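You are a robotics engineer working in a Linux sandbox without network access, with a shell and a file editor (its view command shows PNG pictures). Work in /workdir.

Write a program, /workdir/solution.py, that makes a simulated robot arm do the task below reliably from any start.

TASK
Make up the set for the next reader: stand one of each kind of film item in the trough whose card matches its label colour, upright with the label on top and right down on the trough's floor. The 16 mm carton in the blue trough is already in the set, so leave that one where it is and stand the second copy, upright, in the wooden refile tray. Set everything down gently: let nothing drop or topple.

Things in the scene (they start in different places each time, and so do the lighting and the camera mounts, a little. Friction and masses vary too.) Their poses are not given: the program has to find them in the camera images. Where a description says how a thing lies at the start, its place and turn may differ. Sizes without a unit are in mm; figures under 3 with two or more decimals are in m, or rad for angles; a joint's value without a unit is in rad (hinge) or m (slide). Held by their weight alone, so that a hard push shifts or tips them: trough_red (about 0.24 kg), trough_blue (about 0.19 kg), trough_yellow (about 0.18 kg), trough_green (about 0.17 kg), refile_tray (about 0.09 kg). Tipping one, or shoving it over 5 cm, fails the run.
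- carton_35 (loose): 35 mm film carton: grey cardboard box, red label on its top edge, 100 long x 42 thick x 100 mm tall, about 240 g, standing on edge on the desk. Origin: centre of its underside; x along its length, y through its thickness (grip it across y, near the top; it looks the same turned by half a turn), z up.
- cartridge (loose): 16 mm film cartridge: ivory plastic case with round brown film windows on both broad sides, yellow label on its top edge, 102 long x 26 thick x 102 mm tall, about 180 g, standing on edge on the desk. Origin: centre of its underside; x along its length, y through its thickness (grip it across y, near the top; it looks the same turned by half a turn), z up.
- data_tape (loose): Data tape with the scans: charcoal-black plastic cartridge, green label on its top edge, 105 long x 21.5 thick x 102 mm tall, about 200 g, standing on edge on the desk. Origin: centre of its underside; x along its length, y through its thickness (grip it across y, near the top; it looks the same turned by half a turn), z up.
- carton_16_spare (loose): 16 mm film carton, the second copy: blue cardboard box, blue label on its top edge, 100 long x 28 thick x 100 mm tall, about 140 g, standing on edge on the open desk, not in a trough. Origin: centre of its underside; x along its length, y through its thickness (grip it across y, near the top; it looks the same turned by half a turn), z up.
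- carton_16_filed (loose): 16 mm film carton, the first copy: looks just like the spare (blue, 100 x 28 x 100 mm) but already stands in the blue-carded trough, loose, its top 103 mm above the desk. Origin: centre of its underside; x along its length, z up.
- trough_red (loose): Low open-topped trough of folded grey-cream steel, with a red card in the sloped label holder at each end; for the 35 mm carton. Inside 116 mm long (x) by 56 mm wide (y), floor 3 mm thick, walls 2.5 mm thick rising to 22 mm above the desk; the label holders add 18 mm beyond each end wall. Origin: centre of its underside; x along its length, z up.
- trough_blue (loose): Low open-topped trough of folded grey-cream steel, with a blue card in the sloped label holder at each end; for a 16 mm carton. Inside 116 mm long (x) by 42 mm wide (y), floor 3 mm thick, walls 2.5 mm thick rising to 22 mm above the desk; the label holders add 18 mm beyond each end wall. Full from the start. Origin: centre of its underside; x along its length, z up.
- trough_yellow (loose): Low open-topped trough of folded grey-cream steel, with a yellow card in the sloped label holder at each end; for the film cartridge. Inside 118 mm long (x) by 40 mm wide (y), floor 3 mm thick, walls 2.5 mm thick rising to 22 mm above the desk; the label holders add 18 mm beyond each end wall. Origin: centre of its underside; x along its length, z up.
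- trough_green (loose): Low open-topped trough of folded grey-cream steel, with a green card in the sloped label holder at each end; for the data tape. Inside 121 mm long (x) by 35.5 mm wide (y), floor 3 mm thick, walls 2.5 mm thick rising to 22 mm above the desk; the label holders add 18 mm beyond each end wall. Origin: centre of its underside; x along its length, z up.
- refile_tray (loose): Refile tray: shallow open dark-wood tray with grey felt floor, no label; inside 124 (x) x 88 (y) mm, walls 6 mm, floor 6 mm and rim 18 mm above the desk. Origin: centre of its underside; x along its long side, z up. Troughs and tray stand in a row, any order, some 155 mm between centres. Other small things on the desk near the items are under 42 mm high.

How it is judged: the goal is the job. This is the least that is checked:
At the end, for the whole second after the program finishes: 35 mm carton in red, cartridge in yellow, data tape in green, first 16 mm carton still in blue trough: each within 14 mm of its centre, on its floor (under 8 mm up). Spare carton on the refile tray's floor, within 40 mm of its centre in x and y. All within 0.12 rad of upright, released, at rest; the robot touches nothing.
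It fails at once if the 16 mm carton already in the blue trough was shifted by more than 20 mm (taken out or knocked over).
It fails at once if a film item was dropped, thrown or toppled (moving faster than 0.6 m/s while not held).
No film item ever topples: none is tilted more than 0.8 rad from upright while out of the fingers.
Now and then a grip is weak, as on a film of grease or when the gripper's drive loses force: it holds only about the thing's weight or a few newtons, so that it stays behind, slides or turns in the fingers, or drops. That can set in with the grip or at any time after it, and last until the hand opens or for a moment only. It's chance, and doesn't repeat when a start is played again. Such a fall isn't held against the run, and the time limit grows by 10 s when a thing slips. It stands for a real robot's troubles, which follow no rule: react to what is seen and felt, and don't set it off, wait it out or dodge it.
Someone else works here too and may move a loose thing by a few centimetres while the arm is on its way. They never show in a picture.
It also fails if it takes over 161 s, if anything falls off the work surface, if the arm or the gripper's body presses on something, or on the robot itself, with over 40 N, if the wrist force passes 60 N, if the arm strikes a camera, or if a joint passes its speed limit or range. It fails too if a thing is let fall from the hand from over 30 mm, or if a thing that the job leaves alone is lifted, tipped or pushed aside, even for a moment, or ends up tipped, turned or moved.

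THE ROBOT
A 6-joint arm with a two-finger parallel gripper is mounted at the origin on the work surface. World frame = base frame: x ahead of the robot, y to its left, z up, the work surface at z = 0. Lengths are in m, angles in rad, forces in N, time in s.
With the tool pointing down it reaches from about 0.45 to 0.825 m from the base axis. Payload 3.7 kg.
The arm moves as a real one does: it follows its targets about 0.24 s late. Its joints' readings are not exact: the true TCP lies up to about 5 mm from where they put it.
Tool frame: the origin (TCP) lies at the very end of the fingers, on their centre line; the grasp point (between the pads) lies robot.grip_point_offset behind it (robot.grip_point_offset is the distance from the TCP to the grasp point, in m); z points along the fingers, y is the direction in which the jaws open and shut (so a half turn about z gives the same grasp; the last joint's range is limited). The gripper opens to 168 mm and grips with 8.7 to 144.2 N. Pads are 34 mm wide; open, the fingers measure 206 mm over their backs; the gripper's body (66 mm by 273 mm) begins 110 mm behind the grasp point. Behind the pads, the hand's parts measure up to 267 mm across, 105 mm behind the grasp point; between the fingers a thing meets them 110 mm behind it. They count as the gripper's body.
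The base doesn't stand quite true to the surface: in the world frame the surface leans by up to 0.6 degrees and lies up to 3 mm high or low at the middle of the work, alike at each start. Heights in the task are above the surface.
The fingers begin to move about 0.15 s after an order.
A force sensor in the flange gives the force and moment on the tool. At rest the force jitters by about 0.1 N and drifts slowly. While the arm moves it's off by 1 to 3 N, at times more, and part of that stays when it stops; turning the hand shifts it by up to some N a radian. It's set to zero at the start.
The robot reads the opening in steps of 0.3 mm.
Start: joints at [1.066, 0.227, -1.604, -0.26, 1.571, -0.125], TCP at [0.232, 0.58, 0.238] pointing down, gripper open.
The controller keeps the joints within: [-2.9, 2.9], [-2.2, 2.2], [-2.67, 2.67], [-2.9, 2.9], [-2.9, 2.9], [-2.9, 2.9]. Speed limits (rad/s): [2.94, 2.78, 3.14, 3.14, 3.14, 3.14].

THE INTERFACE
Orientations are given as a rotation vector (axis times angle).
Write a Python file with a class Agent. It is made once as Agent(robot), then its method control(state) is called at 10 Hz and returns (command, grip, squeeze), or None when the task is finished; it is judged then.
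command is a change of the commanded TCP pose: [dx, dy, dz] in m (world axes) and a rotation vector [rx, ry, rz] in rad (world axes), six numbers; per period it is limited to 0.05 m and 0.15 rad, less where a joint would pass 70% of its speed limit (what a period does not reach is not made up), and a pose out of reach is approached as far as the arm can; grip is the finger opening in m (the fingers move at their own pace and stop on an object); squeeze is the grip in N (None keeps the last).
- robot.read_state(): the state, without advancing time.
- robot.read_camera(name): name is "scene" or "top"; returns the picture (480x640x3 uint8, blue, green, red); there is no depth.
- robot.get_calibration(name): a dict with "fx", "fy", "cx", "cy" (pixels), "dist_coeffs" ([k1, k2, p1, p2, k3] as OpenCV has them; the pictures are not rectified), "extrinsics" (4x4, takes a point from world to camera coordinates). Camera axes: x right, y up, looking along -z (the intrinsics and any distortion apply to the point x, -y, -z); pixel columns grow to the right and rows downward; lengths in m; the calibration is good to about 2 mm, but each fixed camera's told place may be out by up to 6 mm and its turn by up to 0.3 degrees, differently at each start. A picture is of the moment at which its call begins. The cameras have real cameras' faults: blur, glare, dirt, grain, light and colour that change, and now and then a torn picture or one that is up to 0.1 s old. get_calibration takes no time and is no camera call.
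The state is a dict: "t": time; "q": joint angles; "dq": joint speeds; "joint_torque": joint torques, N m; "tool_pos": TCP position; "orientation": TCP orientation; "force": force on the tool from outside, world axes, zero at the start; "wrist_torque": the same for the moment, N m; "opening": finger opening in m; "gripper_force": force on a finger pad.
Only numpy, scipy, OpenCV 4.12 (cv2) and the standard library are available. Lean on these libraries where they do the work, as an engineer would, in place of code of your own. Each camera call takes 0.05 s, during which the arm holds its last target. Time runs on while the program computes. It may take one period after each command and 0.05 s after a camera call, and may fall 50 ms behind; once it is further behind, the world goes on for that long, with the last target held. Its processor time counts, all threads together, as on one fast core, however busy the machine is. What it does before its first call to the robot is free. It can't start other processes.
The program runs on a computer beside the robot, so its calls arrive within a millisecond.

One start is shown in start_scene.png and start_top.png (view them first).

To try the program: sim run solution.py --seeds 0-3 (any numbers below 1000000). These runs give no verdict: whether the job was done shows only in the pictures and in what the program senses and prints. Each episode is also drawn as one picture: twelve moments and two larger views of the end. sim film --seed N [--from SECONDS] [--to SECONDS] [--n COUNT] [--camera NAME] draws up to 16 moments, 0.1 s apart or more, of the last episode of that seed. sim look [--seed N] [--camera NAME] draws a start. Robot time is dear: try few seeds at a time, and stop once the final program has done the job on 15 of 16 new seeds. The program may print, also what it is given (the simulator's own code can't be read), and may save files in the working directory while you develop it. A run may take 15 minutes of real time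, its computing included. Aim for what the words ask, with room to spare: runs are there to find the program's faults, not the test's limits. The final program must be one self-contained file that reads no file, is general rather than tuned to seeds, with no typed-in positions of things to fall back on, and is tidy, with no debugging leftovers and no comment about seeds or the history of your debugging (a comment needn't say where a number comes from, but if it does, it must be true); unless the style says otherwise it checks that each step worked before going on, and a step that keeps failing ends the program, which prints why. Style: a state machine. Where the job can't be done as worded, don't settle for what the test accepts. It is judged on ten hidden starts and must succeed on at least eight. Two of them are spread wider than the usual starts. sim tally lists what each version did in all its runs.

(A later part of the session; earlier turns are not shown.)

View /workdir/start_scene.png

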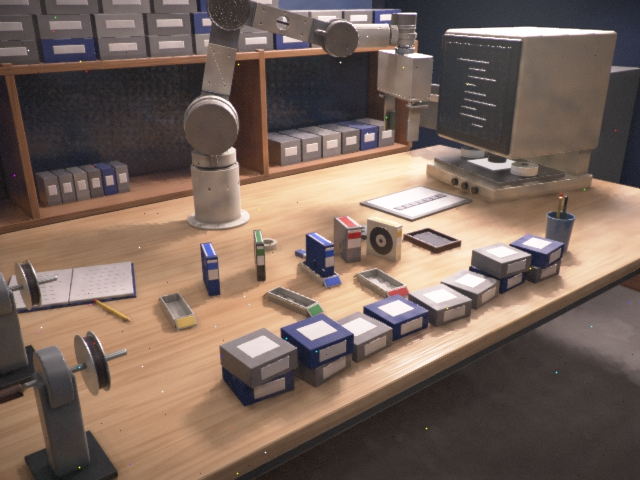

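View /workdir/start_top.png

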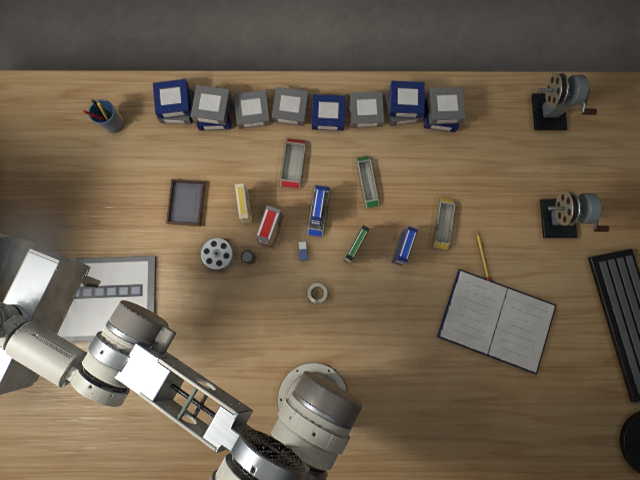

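```bash
cd /workdir; cat > explore.py <<'E'
import numpy as np, cv2, pickle
from scipy.spatial.transform import Rotation as R
def down(yaw): return R.from_euler('z',yaw)*R.from_euler('x',np.pi)
class Agent:
    def __init__(s, robot):
        s.r=robot; s.g=None; s.log=[]; s.pics={}; s.grip=.168; s.sq=40; s.tag=''
    def bp(s,u,v,z):
        c=s.r.get_calibration('top');E=np.linalg.inv(c['extrinsics'])
        d=E[:3,:3]@[(u-c['cx'])/c['fx'],-(v-c['cy'])/c['fy'],-1]
        return E[:3,3]+d*(z-E[2,3])/d[2]
    def mv(s,p,rot,T):
        p0,r0=s.p.copy(),s.rot; n=int(T*10); dr=(rot*r0.inv()).as_rotvec()
        for i in range(1,n+1):
            a=i/n;a=a**3*(10-15*a+6*a*a)
            pn=p0+(np.array(p)-p0)*a; rn=R.from_rotvec(dr*a)*r0
            c=np.r_[pn-s.p,(rn*s.rot.inv()).as_rotvec()]; s.p,s.rot=pn,rn
            yield c
    def wait(s,T):
        for i in range(int(T*10)): yield np.zeros(6)
    def snap(s,n):
        s.pics[n]=({c:[s.r.read_camera(c) for _ in range(3)] for c in('top','scene')},s.r.read_state())
    def run(s):
        s.snap('start')
        a=s.bp(150+201/5-.5,120+720/5-.5,.1); b=s.bp(150+204/5-.5,120+630/5,.1)-s.bp(150+215/5-.5,120+810/5,.1)
        a1=s.bp(150+195/5-.5,120+635/5-.5,.1);a2=s.bp(150+210/5-.5,120+810/5-.5,.1); a=(a1+a2)/2; yaw=np.arctan2(*(a1-a2)[[1,0]])
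        t=s.bp(150+1465/5-.5,120+383/5-.5,.018); print(a,yaw,t)
        s.grip=.09;s.tag='hover'
        yield from s.mv([a[0],a[1],.15],down(yaw),2.5); yield from s.wait(1); s.snap('hover')
        s.tag='desc'
        yield from s.mv([a[0],a[1],.055],down(yaw),1.5); yield from s.wait(1); s.snap('down')
        s.tag='close'
        for w in np.arange(.06,.015,-.004):
            s.grip=w; yield np.zeros(6)
        s.grip=0; yield from s.wait(1); s.snap('gripped'); s.tag='lift'
        yield from s.mv([a[0],a[1],.19],down(yaw),2); yield from s.wait(1); s.snap('lifted'); s.tag='carry'
        yield from s.mv([.6,0,.19],down(0),2); yield from s.wait(1); s.snap('mid')
        yield from s.mv([t[0],t[1],.19],down(0),2); yield from s.wait(1); s.snap('over');s.tag='lower'
        yield from s.mv([t[0],t[1],.075],down(0),1.5); yield from s.wait(1); s.snap('low');s.tag='touch'
        f0=s.st['force'][2]
        for i in range(50):
            if s.st['force'][2]-f0>3: break
            s.p=s.p-[0,0,.0008]; yield np.array([0,0,-.0008,0,0,0])
        yield from s.wait(1); s.tag='open'; s.grip=.06; yield from s.wait(1);s.tag='up'
        yield from s.mv([t[0],t[1],.2],down(0),1.5); s.tag='park'
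        yield from s.mv([.3,-.45,.24],down(-.98),2); yield from s.wait(1); s.snap('park')
    def control(s, st):
        s.st=st
        if s.g is None:
            s.p=st['tool_pos'].copy(); s.rot=R.from_rotvec(st['orientation']); s.g=s.run()
        s.log.append((s.tag,s.p.copy(),s.grip,st))
        c=next(s.g,None)
        if c is None:
            pickle.dump((s.log,s.pics,{n:s.r.get_calibration(n) for n in('top','scene')}),open('/workdir/explore.pkl','wb')); return None
        return c,s.grip,s.sq
E
sim run explore.py --seeds 0; python3 -c "
import pickle,numpy as np,cv2
np.set_printoptions(precision=3,suppress=True,linewidth=200)
log,pics,cal=pickle.load(open('explore.pkl','rb'))
for i,(tag,p,g,s) in enumerate(log):
  if tag in('close','touch','open','lift') or i%3==0: print(tag,'%.2f'%s['t'],np.round((s['tool_pos']-p)*1e3,1),'%.4f'%s['tool_pos'][2],np.round(s['force'],2),s['wrist_torque'],'%.3f %.4f %.1f'%(g,s['opening'],s['gripper_force']))
ks=['hover','gripped','lifted','mid','low','park']
for c in('top','scene'):
  im=[np.median(pics[k][0][c],0).astype(np.uint8) for k in ks]
  cv2.imwrite(c+'.png',np.vstack([np.hstack(im[:3]),np.hstack(im[3:])]))
"
```

View /workdir/top.png

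View /workdir/scene.png

```text
seed 0: ran (31.41 s, 0.11 s of it while the program computed)
  peaks (forces smoothed over 0.04 s; joint_speed as a share of its limit): {'wrist_N': 13.86, 'joint_speed': 0.23}
  printed:
    [0.38870429 0.34167998 0.1       ] 0.12812499340608072 [ 0.59603473 -0.38487953  0.018     ]
seed 0 drawn, picture: /workdir/pics/film_2_0.png
1 run
 0.00 [0. 0. 0.] 0.2383 [0. 0. 0.] [-0. -0.  0.] 0.168 0.1681 0.0
hover 0.60 [-2.1  3.5  1.7] 0.2388 [-0.27 -0.04 -0.21] [ 0.006  0.019 -0.005] 0.090 0.1511 0.0
hover 0.90 [-9.6 14.8  5.5] 0.2356 [-0.55  0.84 -0.27] [0.074 0.026 0.002] 0.090 0.1046 0.0
hover 1.20 [-18.3  28.4  10.7] 0.2269 [ 0.92  1.42 -0.46] [ 0.065  0.016 -0.002] 0.090 0.0900 0.0
hover 1.50 [-24.2  38.2  14.5] 0.2120 [ 1.22  1.27 -0.1 ] [ 0.048 -0.029 -0.007] 0.090 0.0900 0.0
hover 1.80 [-24.9  39.7  15.3] 0.1933 [ 1.91 -0.89 -0.42] [-0.062 -0.087 -0.017] 0.090 0.0900 0.0
hover 2.10 [-20.1  32.3  12.6] 0.1748 [ 2.96 -2.24  0.19] [-0.124 -0.137 -0.028] 0.090 0.0900 0.0
hover 2.40 [-11.8  19.    7.5] 0.1603 [ 3.93 -2.88 -0.88] [-0.154 -0.174 -0.035] 0.090 0.0900 0.0
hover 2.70 [-3.7  6.4  3. ] 0.1530 [ 3.85 -3.23 -0.87] [-0.175 -0.161 -0.041] 0.090 0.0900 0.0
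hover 3.00 [-0.5  1.1  0.5] 0.1505 [ 4.11 -3.55 -0.2 ] [-0.125 -0.152 -0.04 ] 0.090 0.0900 0.0
hover 3.30 [-0.1  0.4  0.2] 0.1502 [ 4.25 -3.2  -0.26] [-0.119 -0.154 -0.043] 0.090 0.0900 0.0
hover 3.60 [0.1 0.2 0.2] 0.1502 [ 3.64 -3.03 -0.14] [-0.112 -0.138 -0.037] 0.090 0.0900 0.0
desc 4.20 [0.1 0.1 0.4] 0.1501 [ 3.75 -3.03  0.01] [-0.118 -0.147 -0.042] 0.090 0.0900 0.0
desc 4.50 [0.3 0.3 9.6] 0.1481 [ 4.09 -3.53  0.6 ] [-0.129 -0.14  -0.043] 0.090 0.0900 0.0
desc 4.80 [ 0.4  0.3 22.5] 0.1310 [ 3.67 -3.44  0.1 ] [-0.123 -0.139 -0.047] 0.090 0.0900 0.0
desc 5.10 [ 0.2  0.2 24.2] 0.0992 [ 3.06 -3.37 -0.46] [-0.119 -0.147 -0.04 ] 0.090 0.0900 0.0
desc 5.40 [-0.5 -0.3 12. ] 0.0689 [ 3.65 -3.24 -1.34] [-0.132 -0.155 -0.04 ] 0.090 0.0900 0.0
desc 5.70 [-0.   0.1  2. ] 0.0570 [ 3.77 -3.71 -0.38] [-0.146 -0.147 -0.038] 0.090 0.0900 0.0
desc 6.00 [0.3 0.3 0.8] 0.0558 [ 4.46 -3.34  0.18] [-0.133 -0.148 -0.048] 0.090 0.0900 0.0
desc 6.30 [0.1 0.2 0.3] 0.0553 [ 4.06 -3.33 -0.24] [-0.127 -0.149 -0.043] 0.090 0.0900 0.0
desc 6.60 [0.1 0.1 0.2] 0.0552 [ 4.22 -3.39 -0.01] [-0.13  -0.146 -0.036] 0.090 0.0900 0.0
close 7.00 [0.1 0.1 0.1] 0.0551 [ 4.11 -2.85 -0.14] [-0.125 -0.156 -0.043] 0.060 0.0900 0.0
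close 7.10 [0.1 0.1 0.1] 0.0551 [ 4.17 -2.97 -0.18] [-0.113 -0.157 -0.041] 0.056 0.0866 0.0
close 7.20 [0.1 0.1 0.1] 0.0551 [ 4.16 -3.04 -0.29] [-0.121 -0.146 -0.05 ] 0.052 0.0730 0.0
close 7.30 [0.1 0.1 0.1] 0.0551 [ 4.2  -3.1  -0.16] [-0.121 -0.15  -0.047] 0.048 0.0578 0.0
close 7.40 [0.1 0.1 0.1] 0.0551 [ 4.16 -3.27 -0.08] [-0.117 -0.15  -0.046] 0.044 0.0505 0.0
close 7.50 [0.1 0.1 0.1] 0.0551 [ 4.2  -3.42 -0.09] [-0.124 -0.146 -0.042] 0.040 0.0459 0.0
close 7.60 [0.1 0.1 0.1] 0.0551 [ 4.09 -3.26 -0.06] [-0.116 -0.151 -0.039] 0.036 0.0420 0.0
close 7.70 [0.1 0.1 0.1] 0.0551 [ 4.12 -3.26 -0.05] [-0.121 -0.161 -0.046] 0.032 0.0380 0.0
close 7.80 [0.1 0.1 0.1] 0.0551 [ 4.35 -3.01 -0.19] [-0.114 -0.149 -0.043] 0.028 0.0340 0.0
close 7.90 [0.1 0.1 0.1] 0.0551 [ 4.05 -3.02 -0.31] [-0.118 -0.153 -0.044] 0.024 0.0298 0.0
close 8.00 [0.1 0.1 0.2] 0.0552 [ 4.19 -3.44 -0.22] [-0.241 -0.157 -0.06 ] 0.020 0.0277 39.8
close 8.10 [0.1 0.1 0.2] 0.0552 [ 4.32 -3.04  0.28] [-0.195 -0.139 -0.062] 0.016 0.0277 39.8
close 8.20 [0.1 0.1 0.2] 0.0552 [ 4.25 -3.47  0.09] [-0.193 -0.143 -0.056] 0.000 0.0277 39.8
close 8.30 [0.1 0.1 0.2] 0.0552 [ 4.29 -3.34 -0.01] [-0.193 -0.138 -0.056] 0.000 0.0277 39.8
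close 8.40 [0.1 0.1 0.2] 0.0552 [ 4.09 -3.56  0.08] [-0.196 -0.132 -0.05 ] 0.000 0.0277 39.8
close 8.50 [0.1 0.1 0.2] 0.0552 [ 4.31 -3.24  0.12] [-0.198 -0.13  -0.057] 0.000 0.0277 39.8
close 8.60 [0.1 0.1 0.2] 0.0552 [ 4.07 -3.35  0.3 ] [-0.197 -0.136 -0.054] 0.000 0.0277 39.8
close 8.70 [0.1 0.1 0.2] 0.0552 [ 4.21 -3.3   0.12] [-0.188 -0.131 -0.051] 0.000 0.0277 39.8
close 8.80 [0.1 0.1 0.2] 0.0552 [ 4.14 -3.43  0.26] [-0.187 -0.134 -0.059] 0.000 0.0277 39.8
close 8.90 [0.1 0.1 0.2] 0.0552 [ 3.91 -3.33  0.04] [-0.189 -0.142 -0.054] 0.000 0.0277 39.8
close 9.00 [0.1 0.1 0.2] 0.0552 [ 4.01 -3.35  0.09] [-0.188 -0.137 -0.056] 0.000 0.0277 39.8
close 9.10 [0.1 0.1 0.2] 0.0552 [ 4.02 -3.13  0.18] [-0.189 -0.138 -0.057] 0.000 0.0277 39.8
lift 9.50 [0.1 0.1 0. ] 0.0552 [ 3.89 -3.44  0.03] [-0.197 -0.136 -0.061] 0.000 0.0277 39.8
lift 9.60 [ 0.1  0.1 -1. ] 0.0552 [ 4.08 -3.44  0.27] [-0.188 -0.138 -0.049] 0.000 0.0277 39.8
lift 9.70 [ 0.1  0.1 -3.4] 0.0552 [ 5.23 -2.8   0.63] [ 0.04  -0.455 -0.034] 0.000 0.0277 39.9
lift 9.80 [-0.8 -0.4 -7.5] 0.0554 [ 4.23 -3.37 -2.33] [-0.132 -0.168 -0.045] 0.000 0.0277 39.8
lift 9.90 [ -1.3  -0.7 -11.6] 0.0574 [ 3.45 -3.45 -2.5 ] [-0.14  -0.132 -0.039] 0.000 0.0277 39.9
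lift 10.00 [ -0.7  -0.4 -15. ] 0.0620 [ 3.74 -3.4  -3.1 ] [-0.146 -0.148 -0.036] 0.000 0.0277 39.8
lift 10.10 [ -0.3  -0.1 -18.4] 0.0683 [ 4.48 -3.27 -1.99] [-0.108 -0.171 -0.049] 0.000 0.0277 39.8
lift 10.20 [ -0.    0.1 -21.7] 0.0762 [ 3.42 -3.43 -3.31] [-0.145 -0.14  -0.034] 0.000 0.0277 39.8
lift 10.30 [  0.2   0.2 -24.4] 0.0855 [ 4.23 -3.72 -2.09] [-0.122 -0.159 -0.049] 0.000 0.0277 39.9
lift 10.40 [  0.3   0.2 -26.4] 0.0961 [ 3.88 -2.9  -2.38] [-0.124 -0.161 -0.042] 0.000 0.0277 39.9
lift 10.50 [  0.4   0.3 -27.3] 0.1077 [ 3.9  -3.71 -1.79] [-0.138 -0.144 -0.045] 0.000 0.0277 39.9
lift 10.60 [  0.6   0.4 -27.1] 0.1200 [ 4.48 -3.87 -1.97] [-0.145 -0.146 -0.046] 0.000 0.0277 39.8
lift 10.70 [  0.7   0.5 -25.9] 0.1324 [ 4.67 -3.65 -1.18] [-0.127 -0.146 -0.041] 0.000 0.0277 39.9
lift 10.80 [  0.7   0.5 -23.6] 0.1444 [ 3.55 -4.14 -2.02] [-0.13  -0.155 -0.048] 0.000 0.0277 39.9
lift 10.90 [  0.7   0.5 -20.4] 0.1556 [ 4.67 -3.66 -2.3 ] [-0.132 -0.154 -0.047] 0.000 0.0277 39.9
lift 11.00 [  0.7   0.5 -16.6] 0.1655 [ 4.23 -3.46 -2.6 ] [-0.139 -0.141 -0.048] 0.000 0.0277 39.9
lift 11.10 [  0.7   0.5 -12.5] 0.1739 [ 3.8  -4.41 -2.09] [-0.161 -0.131 -0.046] 0.000 0.0277 39.9
lift 11.20 [ 0.5  0.4 -8.7] 0.1801 [ 3.55 -3.02 -2.29] [-0.136 -0.14  -0.043] 0.000 0.0277 39.9
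lift 11.30 [ 0.3  0.3 -5.5] 0.1843 [ 3.46 -3.67 -1.77] [-0.138 -0.13  -0.036] 0.000 0.0277 39.8
lift 11.40 [ 0.2  0.2 -3. ] 0.1870 [ 3.82 -3.54 -1.86] [-0.133 -0.147 -0.04 ] 0.000 0.0277 39.8
lift 11.50 [ 0.1  0.1 -1.5] 0.1885 [ 3.82 -3.31 -2.72] [-0.138 -0.146 -0.045] 0.000 0.0277 39.9
lift 11.60 [-0.   0.1 -0.8] 0.1892 [ 3.84 -3.25 -2.2 ] [-0.122 -0.152 -0.047] 0.000 0.0277 39.8
lift 11.70 [-0.   0.  -0.5] 0.1895 [ 4.01 -3.42 -2.45] [-0.128 -0.156 -0.044] 0.000 0.0277 39.9
lift 11.80 [-0.   0.1 -0.3] 0.1897 [ 4.45 -3.26 -2.16] [-0.134 -0.161 -0.043] 0.000 0.0277 39.9
lift 11.90 [ 0.   0.1 -0.1] 0.1899 [ 4.52 -3.48 -2.52] [-0.134 -0.17  -0.046] 0.000 0.0277 39.9
lift 12.00 [ 0.   0.1 -0. ] 0.1900 [ 4.43 -3.39 -2.4 ] [-0.135 -0.171 -0.042] 0.000 0.0277 39.9
lift 12.10 [0.1 0.1 0. ] 0.1900 [ 4.3  -3.62 -2.67] [-0.137 -0.164 -0.051] 0.000 0.0277 39.9
lift 12.20 [0.1 0.1 0.1] 0.1901 [ 4.53 -3.4  -2.41] [-0.134 -0.165 -0.045] 0.000 0.0277 39.9
lift 12.30 [0.1 0.1 0.1] 0.1901 [ 4.18 -3.24 -2.66] [-0.134 -0.166 -0.05 ] 0.000 0.0277 39.8
lift 12.40 [0.1 0.1 0.1] 0.1901 [ 4.19 -3.29 -2.33] [-0.135 -0.153 -0.046] 0.000 0.0277 39.8
carry 12.90 [-1.7  3.   0.2] 0.1902 [ 4.17 -2.99 -2.37] [-0.107 -0.139 -0.047] 0.000 0.0277 39.9
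carry 13.20 [-15.3  26.    0.7] 0.1907 [ 3.03 -2.29 -1.58] [-0.    -0.054 -0.037] 0.000 0.0277 39.8
carry 13.50 [-33.   55.5   0.7] 0.1907 [ 2.94 -1.66 -1.94] [ 0.024 -0.064 -0.045] 0.000 0.0277 39.9
carry 13.80 [-42.5  71.1   0.9] 0.1909 [ 3.15 -4.41 -0.89] [-0.09  -0.133 -0.044] 0.000 0.0277 39.9
carry 14.10 [-37.3  62.6   1. ] 0.1910 [ 4.04 -3.62 -0.36] [-0.208 -0.215 -0.048] 0.000 0.0277 39.9
carry 14.40 [-21.4  34.2   0.2] 0.1902 [ 5.45 -6.16 -2.03] [-0.318 -0.271 -0.045] 0.000 0.0277 39.8
carry 14.70 [-5.   7.7 -0.1] 0.1899 [ 4.49 -4.79 -2.21] [-0.266 -0.234 -0.04 ] 0.000 0.0277 39.8
carry 15.00 [-0.5  1.6  0.6] 0.1906 [ 3.78 -3.95 -2.15] [-0.165 -0.158 -0.041] 0.000 0.0277 39.9
carry 15.30 [-0.   0.5  0.3] 0.1903 [ 3.93 -4.24 -1.83] [-0.165 -0.157 -0.05 ] 0.000 0.0277 39.8
carry 15.60 [0.1 0.2 0.2] 0.1902 [ 3.69 -4.67 -1.75] [-0.18  -0.156 -0.045] 0.000 0.0277 39.9
carry 16.20 [0.1 3.3 0.1] 0.1901 [ 3.98 -4.08 -2.13] [-0.138 -0.158 -0.045] 0.000 0.0277 39.9
carry 16.50 [ 0.4 29.1  0.2] 0.1902 [ 4.41 -2.3  -2.11] [ 0.005 -0.173 -0.055] 0.000 0.0277 39.9
carry 16.80 [ 1.4 61.9  0.4] 0.1904 [ 4.6  -2.3  -1.75] [-0.011 -0.17  -0.048] 0.000 0.0277 39.8
carry 17.10 [ 2.3 79.   0.9] 0.1909 [ 5.05 -3.36 -1.68] [-0.125 -0.171 -0.052] 0.000 0.0277 39.9
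carry 17.40 [ 1.9 69.2  0.7] 0.1907 [ 3.22 -4.37 -2.32] [-0.247 -0.158 -0.044] 0.000 0.0277 39.8
carry 17.70 [ 0.2 37.9 -0.3] 0.1897 [ 3.28 -4.88 -1.99] [-0.323 -0.166 -0.045] 0.000 0.0277 39.8
carry 18.00 [-0.7  7.8 -0.7] 0.1893 [ 3.84 -4.31 -1.83] [-0.301 -0.156 -0.043] 0.000 0.0277 39.9
carry 18.30 [0.4 1.5 0.7] 0.1907 [ 4.64 -4.31 -2.03] [-0.187 -0.172 -0.051] 0.000 0.0277 39.9
carry 18.60 [0.2 0.4 0.3] 0.1903 [ 3.95 -4.2  -1.54] [-0.189 -0.177 -0.056] 0.000 0.0277 39.9
carry 18.90 [0.1 0.2 0.2] 0.1902 [ 4.17 -4.15 -2.16] [-0.184 -0.168 -0.051] 0.000 0.0277 39.9
lower 19.50 [0.1 0.1 2.3] 0.1901 [ 4.18 -4.06 -1.84] [-0.175 -0.171 -0.05 ] 0.000 0.0277 39.9
lower 19.80 [ 0.5 -0.2 17.9] 0.1837 [ 4.06 -3.7  -0.99] [-0.173 -0.166 -0.052] 0.000 0.0277 39.9
lower 20.10 [ 0.3 -0.  29.9] 0.1553 [ 4.25 -5.11 -1.26] [-0.19  -0.163 -0.052] 0.000 0.0277 39.9
lower 20.40 [-0.   0.2 25.9] 0.1149 [ 4.1  -4.07 -1.41] [-0.183 -0.176 -0.048] 0.000 0.0277 39.9
lower 20.70 [-0.2  0.4  9.5] 0.0848 [ 4.49 -3.95 -2.7 ] [-0.179 -0.174 -0.049] 0.000 0.0277 39.9
lower 21.00 [0.2 0.  1.7] 0.0767 [ 3.73 -4.11 -1.66] [-0.168 -0.165 -0.048] 0.000 0.0277 39.9
lower 21.30 [0.2 0.  0.6] 0.0756 [ 3.86 -3.52 -1.54] [-0.16  -0.154 -0.04 ] 0.000 0.0277 39.9
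lower 21.60 [0.1 0.1 0.2] 0.0752 [ 4.31 -3.89 -1.4 ] [-0.162 -0.159 -0.055] 0.000 0.0277 39.9
touch 22.20 [0.1 0.1 0.9] 0.0751 [ 4.13 -3.53 -1.5 ] [-0.146 -0.166 -0.049] 0.000 0.0277 39.9
touch 22.30 [0.1 0.1 1.6] 0.0750 [ 4.12 -3.41 -1.43] [-0.16  -0.162 -0.053] 0.000 0.0277 39.8
touch 22.40 [0.1 0.1 1.8] 0.0744 [ 3.96 -3.38 -1.36] [-0.148 -0.163 -0.051] 0.000 0.0277 39.9
touch 22.50 [0.1 0.2 1.8] 0.0736 [ 4.3  -3.73 -1.57] [-0.162 -0.167 -0.054] 0.000 0.0277 39.9
touch 22.60 [0.  0.2 1.8] 0.0728 [ 3.95 -3.9  -1.55] [-0.168 -0.17  -0.052] 0.000 0.0277 39.9
touch 22.70 [0.  0.2 1.9] 0.0721 [ 4.26 -4.02 -2.03] [-0.182 -0.176 -0.053] 0.000 0.0277 39.8
touch 22.80 [0.1 0.2 1.9] 0.0713 [ 4.49 -3.67 -1.83] [-0.166 -0.183 -0.05 ] 0.000 0.0277 39.9
touch 22.90 [0.1 0.1 1.9] 0.0705 [ 4.28 -3.64 -1.52] [-0.155 -0.174 -0.051] 0.000 0.0277 39.8
touch 23.00 [0.1 0.1 1.9] 0.0697 [ 4.11 -4.5  -1.22] [-0.183 -0.18  -0.052] 0.000 0.0277 39.9
touch 23.10 [0.1 0.1 1.9] 0.0689 [ 4.11 -4.31 -1.36] [-0.194 -0.169 -0.054] 0.000 0.0277 39.9
touch 23.20 [ 0.4 -0.1  2.4] 0.0686 [ 2.15 -2.79  4.28] [ 0.161  0.155 -0.048] 0.000 0.0277 39.9
touch 23.30 [ 0.8 -0.4  2.4] 0.0686 [ 1.5  -1.53  9.59] [ 0.474  0.508 -0.05 ] 0.000 0.0277 39.9
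touch 23.40 [ 1.1 -0.7  2.4] 0.0686 [ 0.96 -1.15 12.15] [ 0.62   0.699 -0.052] 0.000 0.0277 39.9
touch 23.50 [ 1.2 -0.8  2.3] 0.0685 [ 0.93 -0.88 12.71] [ 0.657  0.767 -0.052] 0.000 0.0277 39.9
touch 23.60 [ 1.3 -0.8  2.3] 0.0685 [ 0.87 -0.85 13.01] [ 0.67   0.782 -0.055] 0.000 0.0277 39.9
touch 23.70 [ 1.3 -0.8  2.3] 0.0685 [ 0.72 -1.14 13.39] [ 0.669  0.795 -0.054] 0.000 0.0277 39.9
touch 23.80 [ 1.3 -0.9  2.3] 0.0685 [ 0.71 -1.12 13.23] [ 0.663  0.797 -0.055] 0.000 0.0277 39.9
touch 23.90 [ 1.3 -0.9  2.3] 0.0685 [ 0.76 -0.96 13.13] [ 0.672  0.804 -0.062] 0.000 0.0277 39.9
touch 24.00 [ 1.3 -0.9  2.4] 0.0686 [ 0.43 -1.16 13.07] [ 0.678  0.814 -0.049] 0.000 0.0277 39.9
touch 24.10 [ 1.3 -0.9  2.3] 0.0685 [ 0.62 -1.2  13.13] [ 0.679  0.815 -0.058] 0.000 0.0277 39.9
touch 24.20 [ 1.3 -0.9  2.3] 0.0685 [ 0.78 -1.09 13.21] [ 0.682  0.819 -0.058] 0.000 0.0277 39.9
open 24.30 [ 1.3 -0.9  2.3] 0.0685 [ 0.76 -1.21 13.12] [ 0.684  0.816 -0.057] 0.060 0.0277 39.9
open 24.40 [ 1.1 -0.6  1.9] 0.0681 [ 3.74 -4.33  0.84] [-0.175 -0.137 -0.048] 0.060 0.0313 0.0
open 24.50 [ 0.4 -0.1  0.5] 0.0667 [ 3.44 -4.05 -0.28] [-0.147 -0.129 -0.044] 0.060 0.0447 0.0
open 24.60 [0.2 0.1 0. ] 0.0662 [ 4.01 -3.46  0.15] [-0.145 -0.154 -0.047] 0.060 0.0575 0.0
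open 24.70 [ 0.1  0.1 -0. ] 0.0662 [ 3.62 -3.51 -0.05] [-0.155 -0.14  -0.046] 0.060 0.0596 0.0
open 24.80 [ 0.   0.2 -0.1] 0.0661 [ 3.77 -3.06  0.24] [-0.151 -0.141 -0.041] 0.060 0.0599 0.0
open 24.90 [ 0.   0.2 -0.1] 0.0661 [ 3.75 -3.66  0.17] [-0.161 -0.14  -0.043] 0.060 0.0599 0.0
open 25.00 [-0.   0.2 -0.2] 0.0660 [ 3.55 -3.57  0.14] [-0.155 -0.145 -0.038] 0.060 0.0599 0.0
open 25.10 [-0.   0.2 -0.2] 0.0660 [ 3.56 -3.89  0.16] [-0.151 -0.142 -0.042] 0.060 0.0599 0.0
open 25.20 [-0.   0.2 -0.2] 0.0660 [ 3.76 -3.6   0.12] [-0.158 -0.141 -0.039] 0.060 0.0599 0.0
up 25.50 [-0.6  0.7 -8.3] 0.0657 [ 4.   -3.78 -0.14] [-0.17  -0.163 -0.05 ] 0.060 0.0599 0.0
up 25.80 [ -0.4   0.5 -26.9] 0.0817 [ 3.61 -4.24 -1.71] [-0.178 -0.169 -0.049] 0.060 0.0599 0.0
up 26.10 [  0.5  -0.1 -35.3] 0.1222 [ 4.31 -4.41  0.42] [-0.169 -0.162 -0.044] 0.060 0.0599 0.0
up 26.40 [  0.8  -0.5 -23.7] 0.1685 [ 4.25 -4.84  0.18] [-0.171 -0.135 -0.042] 0.060 0.0599 0.0
up 26.70 [ 0.4 -0.1 -5.4] 0.1946 [ 3.9  -3.72 -0.05] [-0.177 -0.138 -0.046] 0.060 0.0599 0.0
park 27.00 [ 7.2  1.7 -1.7] 0.1994 [ 4.15 -3.78 -0.01] [-0.16  -0.207 -0.047] 0.060 0.0599 0.0
park 27.30 [30.8  7.2 -4.7] 0.2018 [ 5.86 -4.55 -1.6 ] [-0.171 -0.287 -0.044] 0.060 0.0599 0.0
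park 27.60 [54.1 11.7 -7. ] 0.2093 [ 5.15 -4.54 -0.16] [-0.19  -0.258 -0.051] 0.060 0.0599 0.0
park 27.90 [60.9 12.4 -6.8] 0.2205 [ 5.33 -7.66 -0.61] [-0.248 -0.169 -0.07 ] 0.060 0.0599 0.0
park 28.20 [47.2  8.7 -4.1] 0.2318 [ 2.34 -7.75 -0.61] [-0.316 -0.047 -0.082] 0.060 0.0599 0.0
park 28.50 [21.1  3.5 -1. ] 0.2386 [ 1.36 -9.4   0.15] [-0.356  0.009 -0.095] 0.060 0.0599 0.0
park 28.80 [ 3.5  0.8 -0.4] 0.2396 [ 2.56 -8.91 -0.12] [-0.354 -0.057 -0.09 ] 0.060 0.0599 0.0
park 29.10 [ 0.8  0.5 -0.2] 0.2398 [ 2.83 -9.31 -0.01] [-0.369 -0.112 -0.088] 0.060 0.0599 0.0
park 29.40 [0.2 0.2 0.1] 0.2401 [ 2.97 -9.31 -0.28] [-0.362 -0.111 -0.091] 0.060 0.0599 0.0
park 29.70 [0.1 0.2 0.1] 0.2401 [ 3.02 -9.19 -0.66] [-0.355 -0.109 -0.096] 0.060 0.0599 0.0
```

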